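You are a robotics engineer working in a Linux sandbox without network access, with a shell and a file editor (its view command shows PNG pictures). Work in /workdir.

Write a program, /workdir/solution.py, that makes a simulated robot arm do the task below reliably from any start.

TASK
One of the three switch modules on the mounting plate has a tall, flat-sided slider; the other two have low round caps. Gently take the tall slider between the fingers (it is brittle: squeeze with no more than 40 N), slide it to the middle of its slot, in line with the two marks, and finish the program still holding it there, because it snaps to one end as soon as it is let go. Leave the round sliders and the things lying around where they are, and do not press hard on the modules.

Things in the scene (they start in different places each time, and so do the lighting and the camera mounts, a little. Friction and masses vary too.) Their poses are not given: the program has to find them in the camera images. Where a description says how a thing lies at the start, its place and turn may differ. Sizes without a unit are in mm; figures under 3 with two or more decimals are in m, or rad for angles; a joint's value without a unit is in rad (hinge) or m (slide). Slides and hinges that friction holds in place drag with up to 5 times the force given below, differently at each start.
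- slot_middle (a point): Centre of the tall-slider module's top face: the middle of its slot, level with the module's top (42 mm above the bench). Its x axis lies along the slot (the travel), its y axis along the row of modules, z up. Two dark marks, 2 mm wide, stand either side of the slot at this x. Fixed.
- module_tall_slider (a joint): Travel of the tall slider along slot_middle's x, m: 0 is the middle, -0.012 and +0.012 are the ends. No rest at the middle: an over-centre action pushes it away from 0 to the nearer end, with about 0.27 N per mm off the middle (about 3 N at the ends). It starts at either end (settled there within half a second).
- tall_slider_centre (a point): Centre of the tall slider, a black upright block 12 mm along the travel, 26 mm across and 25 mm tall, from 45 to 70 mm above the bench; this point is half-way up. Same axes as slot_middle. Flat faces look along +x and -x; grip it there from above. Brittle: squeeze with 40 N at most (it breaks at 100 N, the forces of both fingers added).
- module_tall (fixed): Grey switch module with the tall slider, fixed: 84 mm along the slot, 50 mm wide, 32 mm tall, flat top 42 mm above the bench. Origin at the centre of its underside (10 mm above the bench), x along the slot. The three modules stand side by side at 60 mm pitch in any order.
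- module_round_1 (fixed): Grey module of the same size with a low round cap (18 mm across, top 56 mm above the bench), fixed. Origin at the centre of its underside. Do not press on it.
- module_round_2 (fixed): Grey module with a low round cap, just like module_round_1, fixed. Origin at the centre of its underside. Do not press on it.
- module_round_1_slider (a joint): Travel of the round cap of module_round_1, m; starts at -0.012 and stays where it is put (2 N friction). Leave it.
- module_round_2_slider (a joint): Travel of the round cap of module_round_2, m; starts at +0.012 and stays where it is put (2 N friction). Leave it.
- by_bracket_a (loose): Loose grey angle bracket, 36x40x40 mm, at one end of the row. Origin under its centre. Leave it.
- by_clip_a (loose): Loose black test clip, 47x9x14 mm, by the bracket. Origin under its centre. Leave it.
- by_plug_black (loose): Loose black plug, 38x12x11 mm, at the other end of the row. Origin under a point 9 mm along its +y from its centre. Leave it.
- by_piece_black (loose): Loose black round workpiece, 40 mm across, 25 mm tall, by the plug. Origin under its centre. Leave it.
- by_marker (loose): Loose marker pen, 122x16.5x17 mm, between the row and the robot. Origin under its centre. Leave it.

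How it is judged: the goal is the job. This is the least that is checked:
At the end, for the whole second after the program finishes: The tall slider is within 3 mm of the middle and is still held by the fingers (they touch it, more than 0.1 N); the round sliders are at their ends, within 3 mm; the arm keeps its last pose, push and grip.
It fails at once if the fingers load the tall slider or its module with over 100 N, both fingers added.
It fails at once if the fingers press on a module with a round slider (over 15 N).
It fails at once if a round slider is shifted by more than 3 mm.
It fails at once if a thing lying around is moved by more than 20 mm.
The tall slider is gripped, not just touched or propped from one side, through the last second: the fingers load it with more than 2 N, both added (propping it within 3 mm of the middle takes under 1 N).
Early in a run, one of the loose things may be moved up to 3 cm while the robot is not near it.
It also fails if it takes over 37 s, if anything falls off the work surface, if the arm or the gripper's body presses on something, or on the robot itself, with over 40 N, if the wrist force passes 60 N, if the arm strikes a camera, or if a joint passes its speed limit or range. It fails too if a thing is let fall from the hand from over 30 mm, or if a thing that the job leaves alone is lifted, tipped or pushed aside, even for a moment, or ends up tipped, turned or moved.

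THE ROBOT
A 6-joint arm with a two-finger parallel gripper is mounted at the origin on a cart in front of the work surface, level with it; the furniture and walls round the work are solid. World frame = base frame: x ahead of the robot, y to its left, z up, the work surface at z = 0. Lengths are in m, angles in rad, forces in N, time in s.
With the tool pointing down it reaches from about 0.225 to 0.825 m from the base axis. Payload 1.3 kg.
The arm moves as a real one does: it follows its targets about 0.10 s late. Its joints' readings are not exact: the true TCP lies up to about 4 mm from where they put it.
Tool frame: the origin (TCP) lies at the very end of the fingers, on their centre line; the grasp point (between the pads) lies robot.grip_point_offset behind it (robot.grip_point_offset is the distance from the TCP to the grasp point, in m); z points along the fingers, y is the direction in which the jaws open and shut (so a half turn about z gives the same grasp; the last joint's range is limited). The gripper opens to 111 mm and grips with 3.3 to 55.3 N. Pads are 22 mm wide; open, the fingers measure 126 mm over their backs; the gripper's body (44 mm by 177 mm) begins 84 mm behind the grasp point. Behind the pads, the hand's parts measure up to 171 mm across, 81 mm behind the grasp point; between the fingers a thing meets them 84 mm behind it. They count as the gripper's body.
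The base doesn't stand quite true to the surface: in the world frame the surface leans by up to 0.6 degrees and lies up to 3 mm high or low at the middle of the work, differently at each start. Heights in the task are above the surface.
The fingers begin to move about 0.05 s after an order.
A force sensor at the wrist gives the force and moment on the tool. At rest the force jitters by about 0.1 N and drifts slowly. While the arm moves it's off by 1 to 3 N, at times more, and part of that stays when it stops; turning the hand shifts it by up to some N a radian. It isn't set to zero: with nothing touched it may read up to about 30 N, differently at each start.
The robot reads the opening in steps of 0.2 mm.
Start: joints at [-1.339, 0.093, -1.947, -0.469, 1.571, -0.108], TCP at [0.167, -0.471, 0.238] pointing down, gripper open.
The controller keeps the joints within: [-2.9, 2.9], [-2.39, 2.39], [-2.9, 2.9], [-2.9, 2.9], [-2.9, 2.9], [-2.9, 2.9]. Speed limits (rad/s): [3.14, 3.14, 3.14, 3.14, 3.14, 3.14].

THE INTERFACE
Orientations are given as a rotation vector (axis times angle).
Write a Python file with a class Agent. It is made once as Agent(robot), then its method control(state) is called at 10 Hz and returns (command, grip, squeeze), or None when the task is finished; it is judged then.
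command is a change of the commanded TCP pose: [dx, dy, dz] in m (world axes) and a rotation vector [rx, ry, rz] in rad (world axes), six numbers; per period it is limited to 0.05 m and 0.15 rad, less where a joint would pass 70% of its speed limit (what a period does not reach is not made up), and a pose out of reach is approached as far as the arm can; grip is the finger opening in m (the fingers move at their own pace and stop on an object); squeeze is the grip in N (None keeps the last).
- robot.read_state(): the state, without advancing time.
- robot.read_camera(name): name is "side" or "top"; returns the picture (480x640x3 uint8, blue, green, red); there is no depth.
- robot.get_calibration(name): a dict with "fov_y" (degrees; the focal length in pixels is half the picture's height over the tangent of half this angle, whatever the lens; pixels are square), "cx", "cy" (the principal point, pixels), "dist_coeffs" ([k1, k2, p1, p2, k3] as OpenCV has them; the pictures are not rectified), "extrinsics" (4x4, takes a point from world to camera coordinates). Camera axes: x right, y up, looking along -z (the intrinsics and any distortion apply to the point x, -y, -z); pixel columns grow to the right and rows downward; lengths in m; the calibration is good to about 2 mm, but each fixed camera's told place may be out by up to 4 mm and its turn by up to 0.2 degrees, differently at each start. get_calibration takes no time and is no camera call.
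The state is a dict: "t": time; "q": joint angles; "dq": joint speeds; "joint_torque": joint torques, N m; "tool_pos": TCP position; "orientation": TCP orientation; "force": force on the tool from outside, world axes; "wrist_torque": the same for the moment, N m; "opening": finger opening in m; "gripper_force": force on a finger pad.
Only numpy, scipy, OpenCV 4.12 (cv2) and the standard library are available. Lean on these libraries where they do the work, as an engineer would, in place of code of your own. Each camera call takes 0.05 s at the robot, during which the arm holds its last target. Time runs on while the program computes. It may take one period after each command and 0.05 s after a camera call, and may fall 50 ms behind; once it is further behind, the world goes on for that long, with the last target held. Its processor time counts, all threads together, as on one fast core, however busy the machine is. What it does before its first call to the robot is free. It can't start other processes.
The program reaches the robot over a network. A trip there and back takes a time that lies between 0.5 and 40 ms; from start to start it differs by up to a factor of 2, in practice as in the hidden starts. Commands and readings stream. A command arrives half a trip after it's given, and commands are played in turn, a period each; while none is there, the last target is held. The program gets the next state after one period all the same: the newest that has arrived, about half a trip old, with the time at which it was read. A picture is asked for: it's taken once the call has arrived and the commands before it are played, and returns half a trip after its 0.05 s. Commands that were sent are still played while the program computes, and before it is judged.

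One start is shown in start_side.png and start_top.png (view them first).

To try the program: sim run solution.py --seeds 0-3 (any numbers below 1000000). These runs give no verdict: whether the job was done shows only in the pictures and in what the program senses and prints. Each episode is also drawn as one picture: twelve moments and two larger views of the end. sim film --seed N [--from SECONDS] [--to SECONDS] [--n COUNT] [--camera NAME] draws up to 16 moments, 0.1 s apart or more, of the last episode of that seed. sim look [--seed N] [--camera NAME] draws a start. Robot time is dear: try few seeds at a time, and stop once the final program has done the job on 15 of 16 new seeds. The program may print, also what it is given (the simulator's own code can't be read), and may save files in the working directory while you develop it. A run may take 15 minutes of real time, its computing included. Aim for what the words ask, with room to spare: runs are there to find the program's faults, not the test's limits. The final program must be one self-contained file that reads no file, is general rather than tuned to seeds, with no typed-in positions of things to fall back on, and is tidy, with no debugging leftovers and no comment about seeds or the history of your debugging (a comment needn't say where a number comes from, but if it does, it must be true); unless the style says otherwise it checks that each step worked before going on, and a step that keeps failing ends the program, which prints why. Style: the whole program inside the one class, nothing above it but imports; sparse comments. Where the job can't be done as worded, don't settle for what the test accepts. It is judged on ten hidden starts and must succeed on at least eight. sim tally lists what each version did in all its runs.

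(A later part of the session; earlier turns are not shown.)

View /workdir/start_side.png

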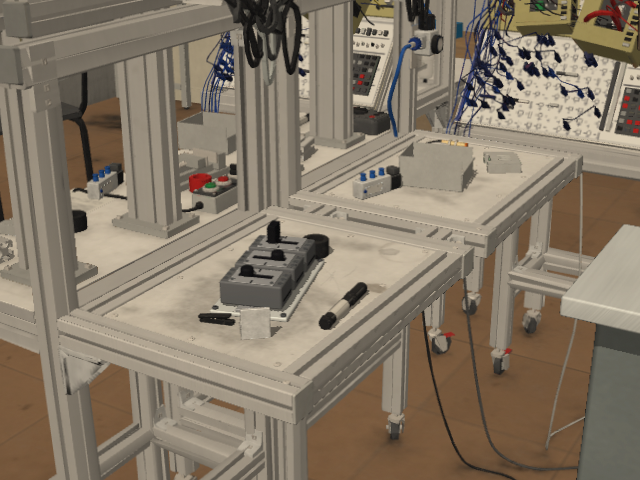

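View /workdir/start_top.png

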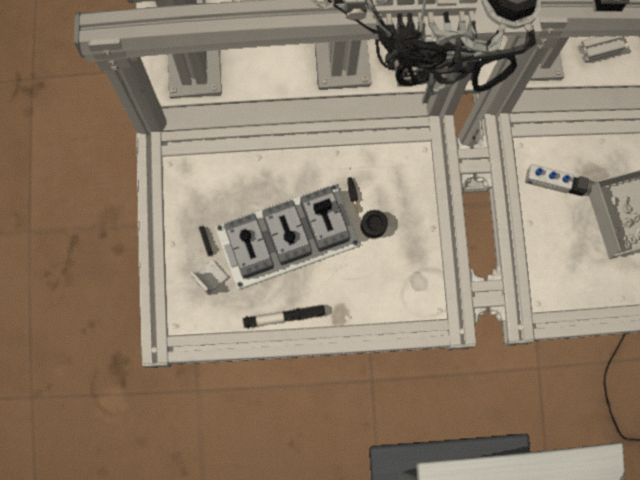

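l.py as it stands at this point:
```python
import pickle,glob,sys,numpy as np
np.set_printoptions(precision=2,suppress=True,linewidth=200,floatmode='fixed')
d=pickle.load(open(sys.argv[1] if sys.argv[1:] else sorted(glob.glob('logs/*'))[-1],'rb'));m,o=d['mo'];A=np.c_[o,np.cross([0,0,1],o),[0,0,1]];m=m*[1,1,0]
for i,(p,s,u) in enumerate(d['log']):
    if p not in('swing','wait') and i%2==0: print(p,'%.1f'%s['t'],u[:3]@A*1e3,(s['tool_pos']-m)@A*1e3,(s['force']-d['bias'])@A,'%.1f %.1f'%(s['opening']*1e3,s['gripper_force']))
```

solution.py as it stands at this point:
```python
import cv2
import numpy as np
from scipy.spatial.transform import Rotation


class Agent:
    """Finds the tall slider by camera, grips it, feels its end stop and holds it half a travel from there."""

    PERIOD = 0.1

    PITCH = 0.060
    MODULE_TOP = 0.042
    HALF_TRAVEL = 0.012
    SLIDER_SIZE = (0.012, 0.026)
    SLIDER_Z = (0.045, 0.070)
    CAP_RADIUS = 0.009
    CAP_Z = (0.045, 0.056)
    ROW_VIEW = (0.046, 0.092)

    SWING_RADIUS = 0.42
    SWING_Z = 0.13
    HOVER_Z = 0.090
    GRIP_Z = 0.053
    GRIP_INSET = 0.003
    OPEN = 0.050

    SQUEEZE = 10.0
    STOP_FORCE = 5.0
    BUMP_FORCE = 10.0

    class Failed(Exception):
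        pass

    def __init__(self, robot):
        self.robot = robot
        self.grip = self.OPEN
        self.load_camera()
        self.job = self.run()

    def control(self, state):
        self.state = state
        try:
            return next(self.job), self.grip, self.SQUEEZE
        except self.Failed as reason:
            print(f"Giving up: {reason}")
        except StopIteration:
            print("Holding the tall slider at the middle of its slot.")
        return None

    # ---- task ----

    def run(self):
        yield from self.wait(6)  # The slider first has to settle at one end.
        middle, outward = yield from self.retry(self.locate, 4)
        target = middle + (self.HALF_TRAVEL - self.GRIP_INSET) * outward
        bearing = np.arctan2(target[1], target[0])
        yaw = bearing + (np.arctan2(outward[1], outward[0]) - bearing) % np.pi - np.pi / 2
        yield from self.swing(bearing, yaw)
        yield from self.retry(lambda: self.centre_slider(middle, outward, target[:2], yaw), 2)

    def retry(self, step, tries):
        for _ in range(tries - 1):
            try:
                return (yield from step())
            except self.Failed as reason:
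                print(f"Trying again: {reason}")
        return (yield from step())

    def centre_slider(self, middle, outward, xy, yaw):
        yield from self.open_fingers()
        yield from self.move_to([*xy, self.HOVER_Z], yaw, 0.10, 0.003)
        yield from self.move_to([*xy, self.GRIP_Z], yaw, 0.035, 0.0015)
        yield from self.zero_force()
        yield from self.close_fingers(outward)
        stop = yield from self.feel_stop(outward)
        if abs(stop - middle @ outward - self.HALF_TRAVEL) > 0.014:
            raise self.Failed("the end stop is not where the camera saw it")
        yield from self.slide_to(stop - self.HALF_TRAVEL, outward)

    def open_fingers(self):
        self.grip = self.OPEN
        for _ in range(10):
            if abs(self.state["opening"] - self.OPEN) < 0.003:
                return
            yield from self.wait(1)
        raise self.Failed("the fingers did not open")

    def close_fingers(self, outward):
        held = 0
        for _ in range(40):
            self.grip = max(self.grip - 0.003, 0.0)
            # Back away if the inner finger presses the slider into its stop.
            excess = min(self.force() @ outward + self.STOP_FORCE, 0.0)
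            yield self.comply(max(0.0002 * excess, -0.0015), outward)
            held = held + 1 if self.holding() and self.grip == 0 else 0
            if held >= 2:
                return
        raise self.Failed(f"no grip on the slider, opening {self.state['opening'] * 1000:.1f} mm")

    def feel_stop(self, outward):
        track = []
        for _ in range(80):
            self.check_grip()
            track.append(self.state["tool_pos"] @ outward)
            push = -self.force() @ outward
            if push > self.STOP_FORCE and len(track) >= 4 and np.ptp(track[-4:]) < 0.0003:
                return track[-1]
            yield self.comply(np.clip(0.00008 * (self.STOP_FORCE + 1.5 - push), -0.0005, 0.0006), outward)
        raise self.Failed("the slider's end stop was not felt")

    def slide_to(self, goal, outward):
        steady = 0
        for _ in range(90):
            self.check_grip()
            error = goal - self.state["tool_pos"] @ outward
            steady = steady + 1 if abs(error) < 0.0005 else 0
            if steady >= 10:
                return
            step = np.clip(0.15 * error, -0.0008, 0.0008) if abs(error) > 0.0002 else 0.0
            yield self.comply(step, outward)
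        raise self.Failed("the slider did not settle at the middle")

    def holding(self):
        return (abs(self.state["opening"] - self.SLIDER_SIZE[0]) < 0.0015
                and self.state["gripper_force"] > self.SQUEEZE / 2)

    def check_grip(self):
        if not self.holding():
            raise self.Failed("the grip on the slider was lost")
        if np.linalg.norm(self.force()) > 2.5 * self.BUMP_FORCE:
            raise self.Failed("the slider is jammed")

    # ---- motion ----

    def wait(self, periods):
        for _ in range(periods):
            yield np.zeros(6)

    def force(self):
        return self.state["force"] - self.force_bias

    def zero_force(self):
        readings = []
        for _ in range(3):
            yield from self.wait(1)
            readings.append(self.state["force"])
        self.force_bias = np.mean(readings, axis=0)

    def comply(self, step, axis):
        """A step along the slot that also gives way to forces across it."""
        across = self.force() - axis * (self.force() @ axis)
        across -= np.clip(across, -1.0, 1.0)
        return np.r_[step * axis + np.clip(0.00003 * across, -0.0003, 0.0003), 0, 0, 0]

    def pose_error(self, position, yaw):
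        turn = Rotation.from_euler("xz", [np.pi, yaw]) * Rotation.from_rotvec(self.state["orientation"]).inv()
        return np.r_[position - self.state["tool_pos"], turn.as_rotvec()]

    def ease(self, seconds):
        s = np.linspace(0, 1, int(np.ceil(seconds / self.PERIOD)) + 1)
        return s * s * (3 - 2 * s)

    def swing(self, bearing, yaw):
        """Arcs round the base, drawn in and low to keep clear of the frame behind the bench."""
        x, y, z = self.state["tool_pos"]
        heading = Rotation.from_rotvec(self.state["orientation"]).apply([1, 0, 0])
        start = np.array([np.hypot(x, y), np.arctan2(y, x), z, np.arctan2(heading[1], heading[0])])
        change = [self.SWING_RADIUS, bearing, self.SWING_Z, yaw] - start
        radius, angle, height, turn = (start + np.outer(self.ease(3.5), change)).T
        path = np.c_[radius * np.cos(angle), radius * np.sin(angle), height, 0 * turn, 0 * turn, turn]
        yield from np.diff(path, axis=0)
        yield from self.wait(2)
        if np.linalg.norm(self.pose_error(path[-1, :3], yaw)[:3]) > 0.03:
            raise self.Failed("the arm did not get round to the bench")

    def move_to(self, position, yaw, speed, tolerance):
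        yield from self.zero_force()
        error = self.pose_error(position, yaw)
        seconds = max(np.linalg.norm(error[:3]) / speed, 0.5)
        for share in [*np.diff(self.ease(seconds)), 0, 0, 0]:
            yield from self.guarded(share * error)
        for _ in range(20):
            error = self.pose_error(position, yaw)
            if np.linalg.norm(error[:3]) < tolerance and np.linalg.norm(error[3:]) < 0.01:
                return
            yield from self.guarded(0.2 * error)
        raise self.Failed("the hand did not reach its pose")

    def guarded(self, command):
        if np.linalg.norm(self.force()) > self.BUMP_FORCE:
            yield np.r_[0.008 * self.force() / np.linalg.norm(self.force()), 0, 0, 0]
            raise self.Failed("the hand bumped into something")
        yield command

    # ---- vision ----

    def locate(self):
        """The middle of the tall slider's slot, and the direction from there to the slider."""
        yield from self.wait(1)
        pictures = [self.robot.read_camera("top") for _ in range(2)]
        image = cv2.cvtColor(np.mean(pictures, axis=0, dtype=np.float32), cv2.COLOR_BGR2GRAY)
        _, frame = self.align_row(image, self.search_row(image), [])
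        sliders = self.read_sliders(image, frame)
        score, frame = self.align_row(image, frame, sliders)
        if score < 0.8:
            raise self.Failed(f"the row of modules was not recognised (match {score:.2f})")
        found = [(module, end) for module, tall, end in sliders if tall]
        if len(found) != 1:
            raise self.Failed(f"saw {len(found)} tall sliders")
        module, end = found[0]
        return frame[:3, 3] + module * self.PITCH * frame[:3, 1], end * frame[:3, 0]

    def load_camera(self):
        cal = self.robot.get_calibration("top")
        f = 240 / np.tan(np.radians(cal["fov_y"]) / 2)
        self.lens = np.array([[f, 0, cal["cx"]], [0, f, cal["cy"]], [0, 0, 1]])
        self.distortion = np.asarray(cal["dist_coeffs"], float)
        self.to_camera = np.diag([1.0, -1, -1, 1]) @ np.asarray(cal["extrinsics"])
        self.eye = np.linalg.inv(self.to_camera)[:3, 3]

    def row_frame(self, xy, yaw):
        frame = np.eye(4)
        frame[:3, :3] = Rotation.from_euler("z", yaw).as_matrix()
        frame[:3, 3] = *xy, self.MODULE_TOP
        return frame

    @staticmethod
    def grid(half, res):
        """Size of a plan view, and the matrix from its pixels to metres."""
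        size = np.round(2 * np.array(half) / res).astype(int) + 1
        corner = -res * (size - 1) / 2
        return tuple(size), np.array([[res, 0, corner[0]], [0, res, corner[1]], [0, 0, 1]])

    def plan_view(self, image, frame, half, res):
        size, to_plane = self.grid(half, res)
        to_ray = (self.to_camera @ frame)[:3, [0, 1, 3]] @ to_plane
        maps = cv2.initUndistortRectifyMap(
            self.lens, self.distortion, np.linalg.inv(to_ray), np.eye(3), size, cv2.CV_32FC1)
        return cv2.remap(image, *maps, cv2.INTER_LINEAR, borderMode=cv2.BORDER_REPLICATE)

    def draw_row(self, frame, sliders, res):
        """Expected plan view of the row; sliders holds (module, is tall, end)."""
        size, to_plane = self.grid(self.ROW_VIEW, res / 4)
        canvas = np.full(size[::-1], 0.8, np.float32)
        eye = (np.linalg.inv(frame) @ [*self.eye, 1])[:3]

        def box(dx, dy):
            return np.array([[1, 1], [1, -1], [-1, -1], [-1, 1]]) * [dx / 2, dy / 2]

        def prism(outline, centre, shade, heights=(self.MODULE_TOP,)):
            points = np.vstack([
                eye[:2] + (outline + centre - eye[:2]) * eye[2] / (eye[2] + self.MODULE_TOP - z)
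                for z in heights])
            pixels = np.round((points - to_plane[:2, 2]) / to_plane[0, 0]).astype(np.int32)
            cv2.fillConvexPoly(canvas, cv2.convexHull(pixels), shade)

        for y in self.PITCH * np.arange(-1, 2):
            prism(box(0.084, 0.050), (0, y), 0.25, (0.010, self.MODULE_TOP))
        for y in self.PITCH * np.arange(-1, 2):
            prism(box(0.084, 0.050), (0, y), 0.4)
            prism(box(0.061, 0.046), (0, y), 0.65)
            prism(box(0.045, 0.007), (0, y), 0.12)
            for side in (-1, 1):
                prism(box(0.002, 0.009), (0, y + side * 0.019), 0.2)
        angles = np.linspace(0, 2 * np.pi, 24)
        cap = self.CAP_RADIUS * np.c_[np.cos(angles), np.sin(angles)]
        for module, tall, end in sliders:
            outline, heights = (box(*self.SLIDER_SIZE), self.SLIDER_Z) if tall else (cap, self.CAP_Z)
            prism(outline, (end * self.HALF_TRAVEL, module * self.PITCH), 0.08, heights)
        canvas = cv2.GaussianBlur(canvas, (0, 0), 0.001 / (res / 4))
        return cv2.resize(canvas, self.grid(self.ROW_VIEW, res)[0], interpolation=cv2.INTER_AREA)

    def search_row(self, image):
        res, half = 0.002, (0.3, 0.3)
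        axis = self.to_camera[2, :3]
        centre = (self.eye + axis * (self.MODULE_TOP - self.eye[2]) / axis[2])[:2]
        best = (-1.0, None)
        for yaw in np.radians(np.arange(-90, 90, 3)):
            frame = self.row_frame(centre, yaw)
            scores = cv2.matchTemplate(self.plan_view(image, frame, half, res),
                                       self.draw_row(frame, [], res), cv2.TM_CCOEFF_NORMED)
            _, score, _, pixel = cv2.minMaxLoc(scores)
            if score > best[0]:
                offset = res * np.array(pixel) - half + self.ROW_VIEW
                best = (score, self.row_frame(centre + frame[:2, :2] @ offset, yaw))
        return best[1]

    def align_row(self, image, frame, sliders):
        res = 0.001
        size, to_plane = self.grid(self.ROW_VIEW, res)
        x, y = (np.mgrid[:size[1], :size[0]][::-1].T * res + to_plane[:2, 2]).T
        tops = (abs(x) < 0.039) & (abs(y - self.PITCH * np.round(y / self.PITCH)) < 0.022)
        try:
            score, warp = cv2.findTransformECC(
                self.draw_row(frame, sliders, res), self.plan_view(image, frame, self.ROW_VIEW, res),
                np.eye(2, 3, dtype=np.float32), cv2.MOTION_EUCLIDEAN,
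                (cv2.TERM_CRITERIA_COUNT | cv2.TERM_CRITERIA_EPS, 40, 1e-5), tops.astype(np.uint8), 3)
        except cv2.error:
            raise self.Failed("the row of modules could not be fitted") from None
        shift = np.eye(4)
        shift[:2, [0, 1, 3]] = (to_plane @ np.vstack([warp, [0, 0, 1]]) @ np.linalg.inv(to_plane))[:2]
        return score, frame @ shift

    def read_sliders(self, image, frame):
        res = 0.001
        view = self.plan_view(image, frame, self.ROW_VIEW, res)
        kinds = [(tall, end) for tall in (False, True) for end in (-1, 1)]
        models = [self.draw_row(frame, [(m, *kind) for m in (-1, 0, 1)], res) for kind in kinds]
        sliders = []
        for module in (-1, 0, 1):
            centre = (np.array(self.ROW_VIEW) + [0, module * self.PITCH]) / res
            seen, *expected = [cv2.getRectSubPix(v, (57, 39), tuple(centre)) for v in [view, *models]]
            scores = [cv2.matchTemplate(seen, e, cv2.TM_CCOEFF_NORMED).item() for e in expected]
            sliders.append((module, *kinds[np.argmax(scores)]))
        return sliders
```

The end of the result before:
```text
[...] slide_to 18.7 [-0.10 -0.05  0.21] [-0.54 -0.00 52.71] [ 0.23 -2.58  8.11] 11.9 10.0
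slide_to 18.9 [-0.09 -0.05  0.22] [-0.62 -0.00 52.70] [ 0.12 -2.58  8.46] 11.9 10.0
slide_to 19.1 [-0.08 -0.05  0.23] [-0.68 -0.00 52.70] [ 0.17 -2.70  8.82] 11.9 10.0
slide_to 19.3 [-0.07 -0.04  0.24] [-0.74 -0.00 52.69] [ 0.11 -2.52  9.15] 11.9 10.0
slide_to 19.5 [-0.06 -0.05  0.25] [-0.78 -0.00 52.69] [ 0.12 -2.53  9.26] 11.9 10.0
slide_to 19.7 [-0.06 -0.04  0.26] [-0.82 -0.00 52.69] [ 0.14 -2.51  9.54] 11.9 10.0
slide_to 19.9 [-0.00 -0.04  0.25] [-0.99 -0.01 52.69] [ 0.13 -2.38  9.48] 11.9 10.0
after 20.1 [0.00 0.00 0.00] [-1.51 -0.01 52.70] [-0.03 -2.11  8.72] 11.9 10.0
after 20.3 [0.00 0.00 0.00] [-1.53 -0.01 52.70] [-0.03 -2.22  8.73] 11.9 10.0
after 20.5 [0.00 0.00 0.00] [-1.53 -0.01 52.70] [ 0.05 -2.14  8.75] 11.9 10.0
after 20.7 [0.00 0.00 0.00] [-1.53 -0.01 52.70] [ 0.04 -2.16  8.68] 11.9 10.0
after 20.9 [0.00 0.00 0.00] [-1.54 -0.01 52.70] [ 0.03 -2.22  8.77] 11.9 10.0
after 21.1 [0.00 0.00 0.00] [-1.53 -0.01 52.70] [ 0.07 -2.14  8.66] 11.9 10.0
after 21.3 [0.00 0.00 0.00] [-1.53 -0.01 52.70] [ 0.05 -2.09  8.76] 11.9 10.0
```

```bash
cd /workdir; python3 - <<'E'
s=open('solution.py').read()
a=s.index('        """A step along the slot');b=s.index("    def pose_error")
s=s[:a]+'''        """A step along the slot that also gives, like a spring, to forces across it."""
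        across = self.force() - axis * (self.force() @ axis)
        change = 0.4 * (self.COMPLIANCE * across - self.give)
        self.give += change
        return np.r_[step * axis + change, 0, 0, 0]

'''+s[b:]
s=s.replace("    BUMP_FORCE = 10.0\n","    BUMP_FORCE = 10.0\n    COMPLIANCE = 0.00015\n").replace("STOP_FORCE = 5.0","STOP_FORCE = 4.0").replace("STOP_FORCE + 1.5","STOP_FORCE + 2.5")
s=s.replace("        held = 0\n","        self.give = np.zeros(3)\n        held = 0\n")
open('solution.py','w').write(s)
s=open('mk.sh').read()
s=s.replace("if s.extra is None:","if s.extra is None and st['t']>33: s.extra=0\n        if s.extra is None:")
open('mk.sh','w').write(s)
E
sh mk.sh; sim run dev.py --seeds 3; python3 l.py | grep -v move_to;  sim run dev.py --seeds 0; python3 l.py | grep -v move_to
```

```text
seed 3: ran (19.07 s, 0.18 s of it while the program computed)
  peaks (forces smoothed over 0.04 s; joint_speed as a share of its limit): {'wrist_N': 8.84, 'joint_speed': 0.23}
  printed:
    Holding the tall slider at the middle of its slot.
    logs/1799221817867.pkl mid [0.473 0.243] out [ 1.   -0.09] cam err 2.5 after err [0.1  0.1  0.09] F [ 0.1 -0.   8.2] max [4.2 2.2 8.2] open 0.0119 10.0
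seed 3 drawn, picture: /workdir/pics/film_18_3.png
1 run
locate 0.6 [0.00 0.00 0.00] [-242.80 -736.06  231.02] [1.63 1.34 0.31] 50.4 0.0
zero_force 8.6 [0.00 0.00 0.00] [ 9.03 -0.20 52.92] [ 0.02 -0.02  0.01] 50.0 0.0
close_fingers 8.8 [-0.00  0.00  0.00] [ 9.01 -0.22 52.91] [0.00 0.04 0.02] 50.0 0.0
close_fingers 9.0 [-0.00 -0.00 -0.00] [ 9.00 -0.22 52.90] [ 0.13 -0.01 -0.04] 46.3 0.0
close_fingers 9.2 [ 0.00 -0.00 -0.00] [ 9.02 -0.28 52.90] [ 0.01 -0.04 -0.10] 40.3 0.0
close_fingers 9.4 [ 0.00 -0.00  0.00] [ 9.02 -0.27 52.90] [-0.09 -0.04  0.03] 34.2 0.0
close_fingers 9.6 [ 0.00 -0.00  0.00] [ 9.02 -0.27 52.90] [-0.11 -0.05  0.06] 28.4 0.0
close_fingers 9.8 [-0.00  0.06 -0.06] [ 9.26 -0.32 52.98] [ 1.36  0.93 -0.98] 22.3 1.0
close_fingers 10.0 [-0.00  0.04 -0.01] [10.05 -0.44 53.08] [ 2.77  1.64 -0.86] 16.4 1.4
close_fingers 10.2 [ 0.00 -0.02  0.04] [ 9.86 -0.41 53.05] [ 1.96  0.97 -0.01] 11.9 10.0
close_fingers 10.4 [ 0.00 -0.00  0.00] [ 9.84 -0.41 53.05] [ 1.77  0.93 -0.32] 11.9 10.0
feel_stop 10.6 [ 0.60  0.01 -0.00] [ 9.86 -0.41 53.04] [ 1.93  1.06 -0.28] 11.9 10.0
feel_stop 10.8 [0.60 0.00 0.06] [ 9.67 -0.41 53.03] [1.79 1.02 0.90] 11.9 10.0
feel_stop 11.0 [ 0.60 -0.00  0.15] [ 9.63 -0.42 53.00] [1.88 0.90 3.28] 11.9 10.0
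feel_stop 11.2 [0.60 0.03 0.02] [11.50 -0.42 53.03] [2.28 1.48 2.59] 11.9 10.0
feel_stop 11.4 [ 0.60  0.02 -0.03] [13.13 -0.42 53.06] [2.61 1.56 1.79] 11.9 10.0
feel_stop 11.6 [ 0.60 -0.03  0.05] [14.40 -0.42 53.07] [1.94 0.94 2.67] 11.9 10.0
feel_stop 11.8 [ 0.37 -0.09  0.19] [14.45 -0.41 53.02] [-1.83 -0.78  6.40] 11.9 10.0
feel_stop 12.0 [ 0.30 -0.05  0.10] [14.46 -0.40 53.02] [-2.74 -1.28  7.09] 11.9 10.0
feel_stop 12.2 [ 0.24 -0.04  0.04] [14.46 -0.40 53.01] [-3.54 -1.72  7.30] 11.9 10.0
feel_stop 12.4 [ 0.22 -0.03  0.02] [14.47 -0.40 53.01] [-3.76 -1.99  7.41] 11.9 10.0
slide_to 12.7 [-0.80 -0.02  0.00] [14.47 -0.40 53.01] [-4.19 -2.20  7.35] 11.9 10.0
slide_to 12.9 [-0.80 -0.00 -0.00] [14.48 -0.40 53.02] [-4.15 -2.17  7.29] 11.9 10.0
slide_to 13.1 [-0.80 -0.00  0.00] [14.47 -0.40 53.01] [-4.21 -2.17  7.37] 11.9 10.0
slide_to 13.3 [-0.80  0.05 -0.03] [14.45 -0.41 53.02] [-1.83 -1.11  6.69] 11.9 10.0
slide_to 13.5 [-0.80  0.08 -0.05] [14.42 -0.42 53.03] [0.64 0.19 5.83] 11.9 10.0
slide_to 13.7 [-0.80  0.08 -0.03] [14.40 -0.43 53.03] [2.61 1.23 5.38] 11.9 10.0
slide_to 13.9 [-0.80  0.03  0.03] [13.79 -0.43 53.01] [2.90 1.22 6.27] 11.9 10.0
slide_to 14.1 [-0.80  0.01  0.02] [11.97 -0.43 52.99] [2.15 1.20 6.57] 11.9 10.0
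slide_to 14.3 [-0.80 -0.01  0.02] [10.17 -0.43 52.96] [2.14 0.96 6.75] 11.9 10.0
slide_to 14.5 [-0.80 -0.01  0.01] [ 8.34 -0.42 52.93] [1.62 0.74 6.96] 11.9 10.0
slide_to 14.7 [-0.61 -0.01  0.02] [ 6.51 -0.42 52.91] [0.94 0.50 7.40] 11.9 10.0
slide_to 14.9 [-0.36 -0.01  0.03] [ 4.89 -0.42 52.88] [0.47 0.25 7.83] 11.9 10.0
slide_to 15.1 [-0.20 -0.02  0.02] [ 3.81 -0.41 52.87] [ 0.18 -0.03  7.92] 11.9 10.0
slide_to 15.3 [-0.10 -0.01  0.01] [ 3.17 -0.41 52.86] [ 0.14 -0.02  8.02] 11.9 10.0
slide_to 15.5 [-0.05 -0.00  0.00] [ 2.82 -0.41 52.85] [0.16 0.02 8.04] 11.9 10.0
slide_to 15.7 [ 0.00 -0.01  0.00] [ 2.64 -0.41 52.85] [ 0.13 -0.03  8.09] 11.9 10.0
slide_to 15.9 [ 0.00 -0.00  0.00] [ 2.58 -0.41 52.85] [ 0.16 -0.03  8.11] 11.9 10.0
slide_to 16.1 [ 0.00  0.00 -0.00] [ 2.57 -0.41 52.85] [0.16 0.01 8.08] 11.9 10.0
after 16.3 [0.00 0.00 0.00] [ 2.57 -0.41 52.85] [ 0.21 -0.05  8.15] 11.9 10.0
after 16.5 [0.00 0.00 0.00] [ 2.57 -0.41 52.85] [ 0.23 -0.01  8.17] 11.9 10.0
after 16.7 [0.00 0.00 0.00] [ 2.57 -0.41 52.85] [ 0.21 -0.09  8.10] 11.9 10.0
after 16.9 [0.00 0.00 0.00] [ 2.57 -0.41 52.85] [ 0.15 -0.09  8.06] 11.9 10.0
after 17.1 [0.00 0.00 0.00] [ 2.57 -0.41 52.85] [0.19 0.00 8.12] 11.9 10.0
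after 17.3 [0.00 0.00 0.00] [ 2.57 -0.41 52.85] [ 0.15 -0.09  8.06] 11.9 10.0
after 17.5 [0.00 0.00 0.00] [ 2.57 -0.41 52.85] [ 0.13 -0.11  8.16] 11.9 10.0
after 17.7 [0.00 0.00 0.00] [ 2.57 -0.41 52.85] [ 0.15 -0.02  8.21] 11.9 10.0
seed 0: ran (18.47 s, 0.17 s of it while the program computed)
  peaks (forces smoothed over 0.04 s; joint_speed as a share of its limit): {'wrist_N': 7.71, 'joint_speed': 0.25}
  printed:
    Holding the tall slider at the middle of its slot.
    logs/1799221830406.pkl mid [0.503 0.383] out [0.99 0.11] cam err -1.2 after err [0.21 0.16 0.12] F [-0.   0.4 -0.4] max [4.5 2.7 7.5] open 0.0119 10.0
seed 0 drawn, picture: /workdir/pics/film_19_0.png
1 run
locate 0.6 [0.00 0.00 0.00] [-428.51 -807.31  228.70] [4.02 9.93 0.77] 50.4 0.0
zero_force 9.4 [0.00 0.00 0.00] [ 9.00  0.24 53.12] [-0.08  0.08  0.04] 50.0 0.0
zero_force 9.6 [0.00 0.00 0.00] [ 8.99  0.25 53.12] [ 0.03 -0.02  0.01] 50.0 0.0
close_fingers 9.8 [-0.00  0.00  0.00] [ 8.99  0.27 53.13] [-0.11  0.03  0.01] 49.0 0.0
close_fingers 10.0 [-0.00  0.00  0.00] [ 8.99  0.25 53.12] [-0.12  0.03  0.04] 43.2 0.0
close_fingers 10.2 [0.00 0.01 0.00] [ 9.02  0.20 53.12] [0.01 0.07 0.09] 37.4 0.0
close_fingers 10.4 [ 0.00  0.00 -0.01] [ 9.02  0.20 53.13] [-0.03  0.00 -0.08] 31.3 0.0
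close_fingers 10.6 [-0.00  0.01 -0.00] [ 8.58  0.00 52.73] [-0.08  0.02  0.01] 25.2 0.0
close_fingers 10.8 [-0.00 -0.00  0.00] [ 8.64  0.03 52.81] [-0.17 -0.05  0.11] 19.3 0.0
close_fingers 11.0 [ 0.00  0.08 -0.05] [ 9.55 -0.08 52.88] [ 3.11  1.59 -1.35] 13.3 1.4
close_fingers 11.2 [ 0.00  0.03 -0.01] [ 9.52 -0.07 52.88] [ 2.33  1.51 -1.12] 11.9 10.0
close_fingers 11.4 [0.00 0.01 0.00] [ 9.57 -0.07 52.88] [ 2.60  1.51 -1.02] 11.9 10.0
feel_stop 11.6 [0.60 0.01 0.02] [ 9.54 -0.07 52.88] [ 2.57  1.62 -0.77] 11.9 10.0
feel_stop 11.8 [ 0.60 -0.01  0.11] [ 9.36 -0.08 52.85] [2.52 1.44 1.23] 11.9 10.0
feel_stop 12.0 [ 0.60 -0.01  0.04] [10.78 -0.08 52.85] [2.07 1.24 1.15] 11.9 10.0
feel_stop 12.2 [ 0.22 -0.15  0.25] [10.83 -0.05 52.79] [-3.70 -1.89  6.26] 11.9 10.0
slide_to 12.5 [-0.80 -0.07  0.10] [10.84 -0.06 52.79] [-4.39 -2.24  6.54] 11.9 10.0
slide_to 12.7 [-0.80 -0.03  0.03] [10.84 -0.06 52.78] [-4.28 -2.29  6.43] 11.9 10.0
slide_to 12.9 [-0.80  0.01  0.01] [10.83 -0.06 52.79] [-3.83 -1.94  6.49] 11.9 10.0
slide_to 13.1 [-0.80  0.04  0.03] [10.82 -0.06 52.78] [-1.83 -1.16  7.01] 11.9 10.0
slide_to 13.3 [-0.80  0.06  0.03] [10.81 -0.07 52.77] [-0.25 -0.28  7.52] 11.9 10.0
slide_to 13.5 [-0.80  0.17 -0.11] [10.04 -0.09 52.81] [2.90 2.75 4.65] 11.9 10.0
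slide_to 13.7 [-0.80 -0.00 -0.03] [ 5.00 -0.07 52.78] [1.81 1.06 5.02] 11.9 10.0
slide_to 13.9 [-0.45 -0.01 -0.03] [ 1.82 -0.06 52.78] [0.66 0.85 4.57] 11.9 10.0
slide_to 14.1 [-0.22 -0.01 -0.04] [ 0.30 -0.06 52.78] [0.41 0.64 4.14] 11.9 10.0
slide_to 14.3 [-0.14 -0.02 -0.04] [-0.24 -0.05 52.78] [0.20 0.44 3.52] 11.9 10.0
slide_to 14.5 [-0.11 -0.01 -0.04] [-0.45 -0.05 52.79] [0.18 0.40 3.02] 11.9 10.0
slide_to 14.7 [-0.08 -0.00 -0.04] [-0.60 -0.05 52.80] [0.14 0.37 2.46] 11.9 10.0
slide_to 14.9 [-0.07 -0.00 -0.04] [-0.71 -0.05 52.80] [0.11 0.32 2.06] 11.9 10.0
slide_to 15.1 [-0.06 -0.00 -0.03] [-0.79 -0.05 52.81] [0.06 0.33 1.78] 11.9 10.0
slide_to 15.3 [-0.05 -0.00 -0.03] [-0.85 -0.05 52.81] [0.08 0.26 1.43] 11.9 10.0
slide_to 15.5 [-0.04 -0.00 -0.03] [-0.91 -0.05 52.81] [0.02 0.25 1.09] 11.9 10.0
after 15.7 [0.00 0.00 0.00] [-0.95 -0.05 52.81] [0.12 0.21 0.94] 11.9 10.0
after 15.9 [0.00 0.00 0.00] [-0.97 -0.04 52.82] [0.04 0.24 0.72] 11.9 10.0
after 16.1 [0.00 0.00 0.00] [-0.98 -0.05 52.82] [0.01 0.28 0.49] 11.9 10.0
after 16.3 [0.00 0.00 0.00] [-1.00 -0.05 52.82] [0.03 0.28 0.28] 11.9 10.0
after 16.5 [0.00 0.00 0.00] [-1.01 -0.05 52.83] [0.01 0.36 0.05] 11.9 10.0
after 16.7 [0.00 0.00 0.00] [-1.02 -0.04 52.83] [ 0.05  0.29 -0.06] 11.9 10.0
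after 16.9 [0.00 0.00 0.00] [-1.03 -0.04 52.83] [ 0.05  0.34 -0.25] 11.9 10.0
after 17.1 [0.00 0.00 0.00] [-1.04 -0.05 52.83] [-0.01  0.36 -0.40] 11.9 10.0
```

```bash
cd /workdir; for v in "0.010 0.006 -0.004 5" "-0.009 -0.007 0.006 6"; do set -- $v; sed "s/^        return s.info\['mo'\]/        m,o=s.info['mo']; s.GRIP_Z+=$3; return m+o*$1+np.cross([0,0,1],o)*$2,o/" dev.py > stress.py; sim run stress.py --seeds $4; python3 l.py | grep -v -e move_to -e after; done
```

```text
seed 5: ran (17.45 s, 0.19 s of it while the program computed)
  peaks (forces smoothed over 0.04 s; joint_speed as a share of its limit): {'wrist_N': 18.85, 'joint_speed': 0.26}
  printed:
    Holding the tall slider at the middle of its slot.
    logs/1799221855185.pkl mid [0.461 0.359] out [-1.   -0.08] cam err -3.3 after err [0.04 0.04 0.04] F [0.  0.6 5.2] max [13.   8.3  8.5] open 0.0119 10.0
seed 5 drawn, picture: /workdir/pics/film_20_5.png
1 run
locate 0.6 [0.00 0.00 0.00] [359.30 801.36 236.95] [ 0.42 -4.22 -0.15] 50.4 0.0
zero_force 8.8 [0.00 0.00 0.00] [18.93  5.92 49.08] [-0.06  0.15  0.02] 50.0 0.0
zero_force 9.1 [0.00 0.00 0.00] [18.98  5.84 49.08] [-0.02  0.02 -0.07] 50.0 0.0
close_fingers 9.2 [-0.00 -0.00  0.00] [18.97  5.85 49.09] [-0.06 -0.01  0.04] 49.7 0.0
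close_fingers 9.4 [ 0.00  0.00 -0.01] [18.97  5.85 49.08] [ 0.01  0.04 -0.03] 44.1 0.0
close_fingers 9.7 [-0.00  0.00  0.01] [18.98  5.83 49.09] [-0.14  0.05  0.15] 38.2 0.0
close_fingers 9.8 [-0.00 -0.04 -0.09] [18.79  5.84 49.14] [-1.56 -0.64 -1.50] 32.2 1.0
close_fingers 10.1 [-1.23 -0.32 -0.35] [15.93  6.34 49.58] [-10.17  -6.90  -8.26] 26.3 5.5
close_fingers 10.2 [-1.50 -0.13 -0.09] [12.95  6.31 49.55] [-12.20  -7.68  -7.70] 20.2 6.3
close_fingers 10.4 [-1.40  0.03  0.05] [ 9.91  6.28 49.54] [-10.99  -6.09  -5.69] 14.4 5.8
close_fingers 10.7 [-0.32  0.17  0.30] [ 8.69  6.26 49.48] [-5.61 -2.99  0.16] 11.9 10.0
close_fingers 10.8 [0.00 0.08 0.18] [ 8.67  6.26 49.46] [-3.46 -2.29  2.12] 11.9 10.0
feel_stop 11.1 [0.20 0.02 0.06] [ 8.68  6.27 49.47] [-3.98 -2.55  2.07] 11.9 10.0
slide_to 11.2 [-0.80 -0.01  0.02] [ 8.69  6.27 49.48] [-4.46 -2.87  1.85] 11.9 10.0
slide_to 11.5 [-0.80  0.02  0.02] [ 8.69  6.27 49.47] [-3.92 -2.48  1.97] 11.9 10.0
slide_to 11.7 [-0.80  0.10  0.12] [ 8.66  6.28 49.45] [-1.23 -0.79  3.98] 11.9 10.0
slide_to 11.9 [-0.80  0.16  0.24] [ 8.62  6.28 49.39] [3.07 1.97 8.55] 11.9 10.0
slide_to 12.1 [-0.80  0.05  0.04] [ 7.90  6.30 49.40] [2.75 1.86 7.65] 11.9 10.0
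slide_to 12.3 [-0.80  0.01 -0.01] [ 6.65  6.32 49.40] [2.60 1.80 7.19] 11.9 10.0
slide_to 12.5 [-0.80  0.00 -0.03] [ 4.99  6.32 49.41] [2.19 1.69 6.76] 11.9 10.0
slide_to 12.7 [-0.80 -0.03 -0.02] [ 3.19  6.32 49.43] [1.72 1.25 6.55] 11.9 10.0
slide_to 12.9 [-0.70 -0.01 -0.03] [ 1.38  6.32 49.44] [1.26 1.29 6.16] 11.9 10.0
slide_to 13.1 [-0.44 -0.02 -0.03] [-0.39  6.31 49.44] [0.87 0.93 5.69] 11.9 10.0
slide_to 13.3 [-0.24 -0.02 -0.02] [-1.72  6.31 49.45] [0.36 0.75 5.49] 11.9 10.0
slide_to 13.5 [-0.12 -0.01 -0.02] [-2.53  6.31 49.46] [0.32 0.64 5.30] 11.9 10.0
slide_to 13.7 [-0.05  0.00 -0.01] [-2.96  6.31 49.46] [0.08 0.71 5.24] 11.9 10.0
slide_to 13.9 [-0.00 -0.01 -0.00] [-3.18  6.31 49.46] [0.04 0.57 5.20] 11.9 10.0
slide_to 14.1 [ 0.00 -0.00  0.00] [-3.26  6.31 49.46] [0.09 0.54 5.26] 11.9 10.0
slide_to 14.3 [-0.00 -0.00 -0.00] [-3.27  6.31 49.46] [-0.01  0.52  5.21] 11.9 10.0
slide_to 14.5 [-0.00  0.00  0.01] [-3.27  6.31 49.46] [-0.03  0.62  5.32] 11.9 10.0
seed 6: ran (19.27 s, 0.17 s of it while the program computed)
  peaks (forces smoothed over 0.04 s; joint_speed as a share of its limit): {'wrist_N': 8.39, 'joint_speed': 0.25}
  printed:
    Holding the tall slider at the middle of its slot.
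    logs/1799221872437.pkl mid [0.486 0.367] out [-0.97 -0.24] cam err -1.2 after err [0.17 0.18 0.18] F [-0.  -0.8 -2.8] max [5.2 3.7 5.1] open 0.0119 10.0
seed 6 drawn, picture: /workdir/pics/film_21_6.png
1 run
locate 0.6 [0.00 0.00 0.00] [515.14 732.55 228.72] [-4.29 -4.46  1.30] 50.4 0.0
zero_force 9.0 [0.00 0.00 0.00] [-0.06 -7.08 59.09] [-0.02 -0.08  0.02] 50.0 0.0
close_fingers 9.2 [-0.00  0.00 -0.00] [-0.02 -7.05 59.05] [ 0.05  0.05 -0.03] 50.0 0.0
close_fingers 9.4 [ 0.00  0.01 -0.00] [ 0.00 -7.05 59.04] [-0.02  0.22 -0.08] 46.3 0.0
close_fingers 9.6 [ 0.00 -0.00  0.00] [ 0.04 -7.13 59.03] [-0.09  0.15 -0.01] 40.3 0.0
close_fingers 9.8 [0.00 0.00 0.00] [ 0.04 -7.10 59.02] [-0.09  0.23  0.03] 34.2 0.0
close_fingers 10.0 [-0.00  0.02  0.07] [ 0.92 -7.12 58.61] [3.24 0.79 2.25] 28.4 1.5
close_fingers 10.2 [ 0.00  0.00 -0.02] [ 0.82 -7.13 58.58] [2.08 0.61 1.42] 22.3 1.0
close_fingers 10.4 [ 0.00 -0.02 -0.05] [ 0.74 -7.13 58.58] [1.53 0.30 0.59] 16.2 0.6
close_fingers 10.6 [ 0.00 -0.02 -0.06] [ 0.64 -7.12 58.58] [ 0.53  0.03 -0.18] 11.9 10.0
close_fingers 10.8 [ 0.00 -0.01 -0.02] [ 0.64 -7.12 58.58] [ 0.71 -0.12 -0.02] 11.9 10.0
feel_stop 11.0 [ 0.57 -0.01  0.00] [ 0.64 -7.11 58.58] [ 0.67 -0.13  0.17] 11.9 10.0
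feel_stop 11.2 [ 0.57  0.00 -0.01] [ 0.62 -7.12 58.58] [ 0.60 -0.07 -0.04] 11.9 10.0
feel_stop 11.4 [ 0.58 -0.01  0.01] [ 0.59 -7.11 58.58] [ 0.71 -0.30 -0.02] 11.9 10.0
feel_stop 11.6 [ 0.57 -0.02  0.18] [ 1.10 -7.11 58.54] [ 0.62 -0.55  3.49] 11.9 10.0
feel_stop 11.8 [ 0.58 -0.03  0.11] [ 2.82 -7.12 58.53] [ 0.80 -0.98  4.74] 11.9 10.0
feel_stop 12.0 [ 0.60 -0.00 -0.00] [ 5.30 -7.15 58.54] [ 1.87 -0.90  3.90] 11.9 10.0
feel_stop 12.2 [ 0.60 -0.00 -0.03] [ 7.13 -7.17 58.55] [ 2.21 -0.90  3.35] 11.9 10.0
feel_stop 12.4 [ 0.60 -0.01 -0.03] [ 8.32 -7.17 58.56] [ 2.55 -0.97  2.99] 11.9 10.0
feel_stop 12.6 [ 0.60  0.01 -0.04] [ 9.46 -7.18 58.57] [ 2.58 -0.78  2.30] 11.9 10.0
feel_stop 12.8 [ 0.60 -0.01 -0.04] [10.58 -7.19 58.58] [ 3.07 -1.10  1.70] 11.9 10.0
feel_stop 13.0 [ 0.45 -0.07 -0.19] [10.78 -7.17 58.63] [-0.91 -2.40 -1.82] 11.9 10.0
slide_to 13.2 [-0.80 -0.08 -0.21] [10.83 -7.15 58.68] [-5.00 -3.65 -5.03] 11.9 10.0
slide_to 13.5 [-0.80 -0.03 -0.07] [10.83 -7.15 58.68] [-5.19 -3.63 -4.82] 11.9 10.0
slide_to 13.7 [-0.80 -0.00 -0.03] [10.84 -7.15 58.67] [-5.19 -3.48 -4.88] 11.9 10.0
slide_to 13.9 [-0.80  0.03 -0.01] [10.81 -7.16 58.67] [-3.44 -2.80 -4.76] 11.9 10.0
slide_to 14.1 [-0.80  0.13  0.10] [10.74 -7.19 58.65] [ 2.59 -0.65 -3.19] 11.9 10.0
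slide_to 14.3 [-0.80  0.08  0.05] [ 7.27 -7.17 58.63] [ 2.56  0.19 -2.82] 11.9 10.0
slide_to 14.5 [-0.79  0.00 -0.00] [ 4.09 -7.13 58.63] [ 1.42 -0.32 -3.31] 11.9 10.0
slide_to 14.7 [-0.47 -0.00 -0.01] [ 1.98 -7.11 58.63] [ 0.90 -0.42 -3.44] 11.9 10.0
slide_to 14.9 [-0.29 -0.02 -0.00] [ 0.74 -7.10 58.63] [ 0.62 -0.83 -3.52] 11.9 10.0
slide_to 15.1 [-0.18 -0.00  0.00] [ 0.07 -7.09 58.63] [ 0.43 -0.80 -3.48] 11.9 10.0
slide_to 15.3 [-0.12 -0.01  0.00] [-0.33 -7.09 58.63] [ 0.31 -0.93 -3.52] 11.9 10.0
slide_to 15.5 [-0.08  0.00  0.00] [-0.60 -7.08 58.63] [ 0.29 -0.90 -3.42] 11.9 10.0
slide_to 15.7 [-0.06  0.00  0.01] [-0.78 -7.08 58.62] [ 0.07 -0.89 -3.27] 11.9 10.0
slide_to 15.9 [-0.04  0.00  0.01] [-0.89 -7.08 58.62] [-0.01 -0.87 -3.17] 11.9 10.0
slide_to 16.1 [-0.03  0.00  0.01] [-0.96 -7.08 58.62] [ 0.06 -0.86 -3.01] 11.9 10.0
slide_to 16.3 [0.00 0.00 0.01] [-1.01 -7.08 58.62] [ 0.05 -0.86 -2.96] 11.9 10.0
```

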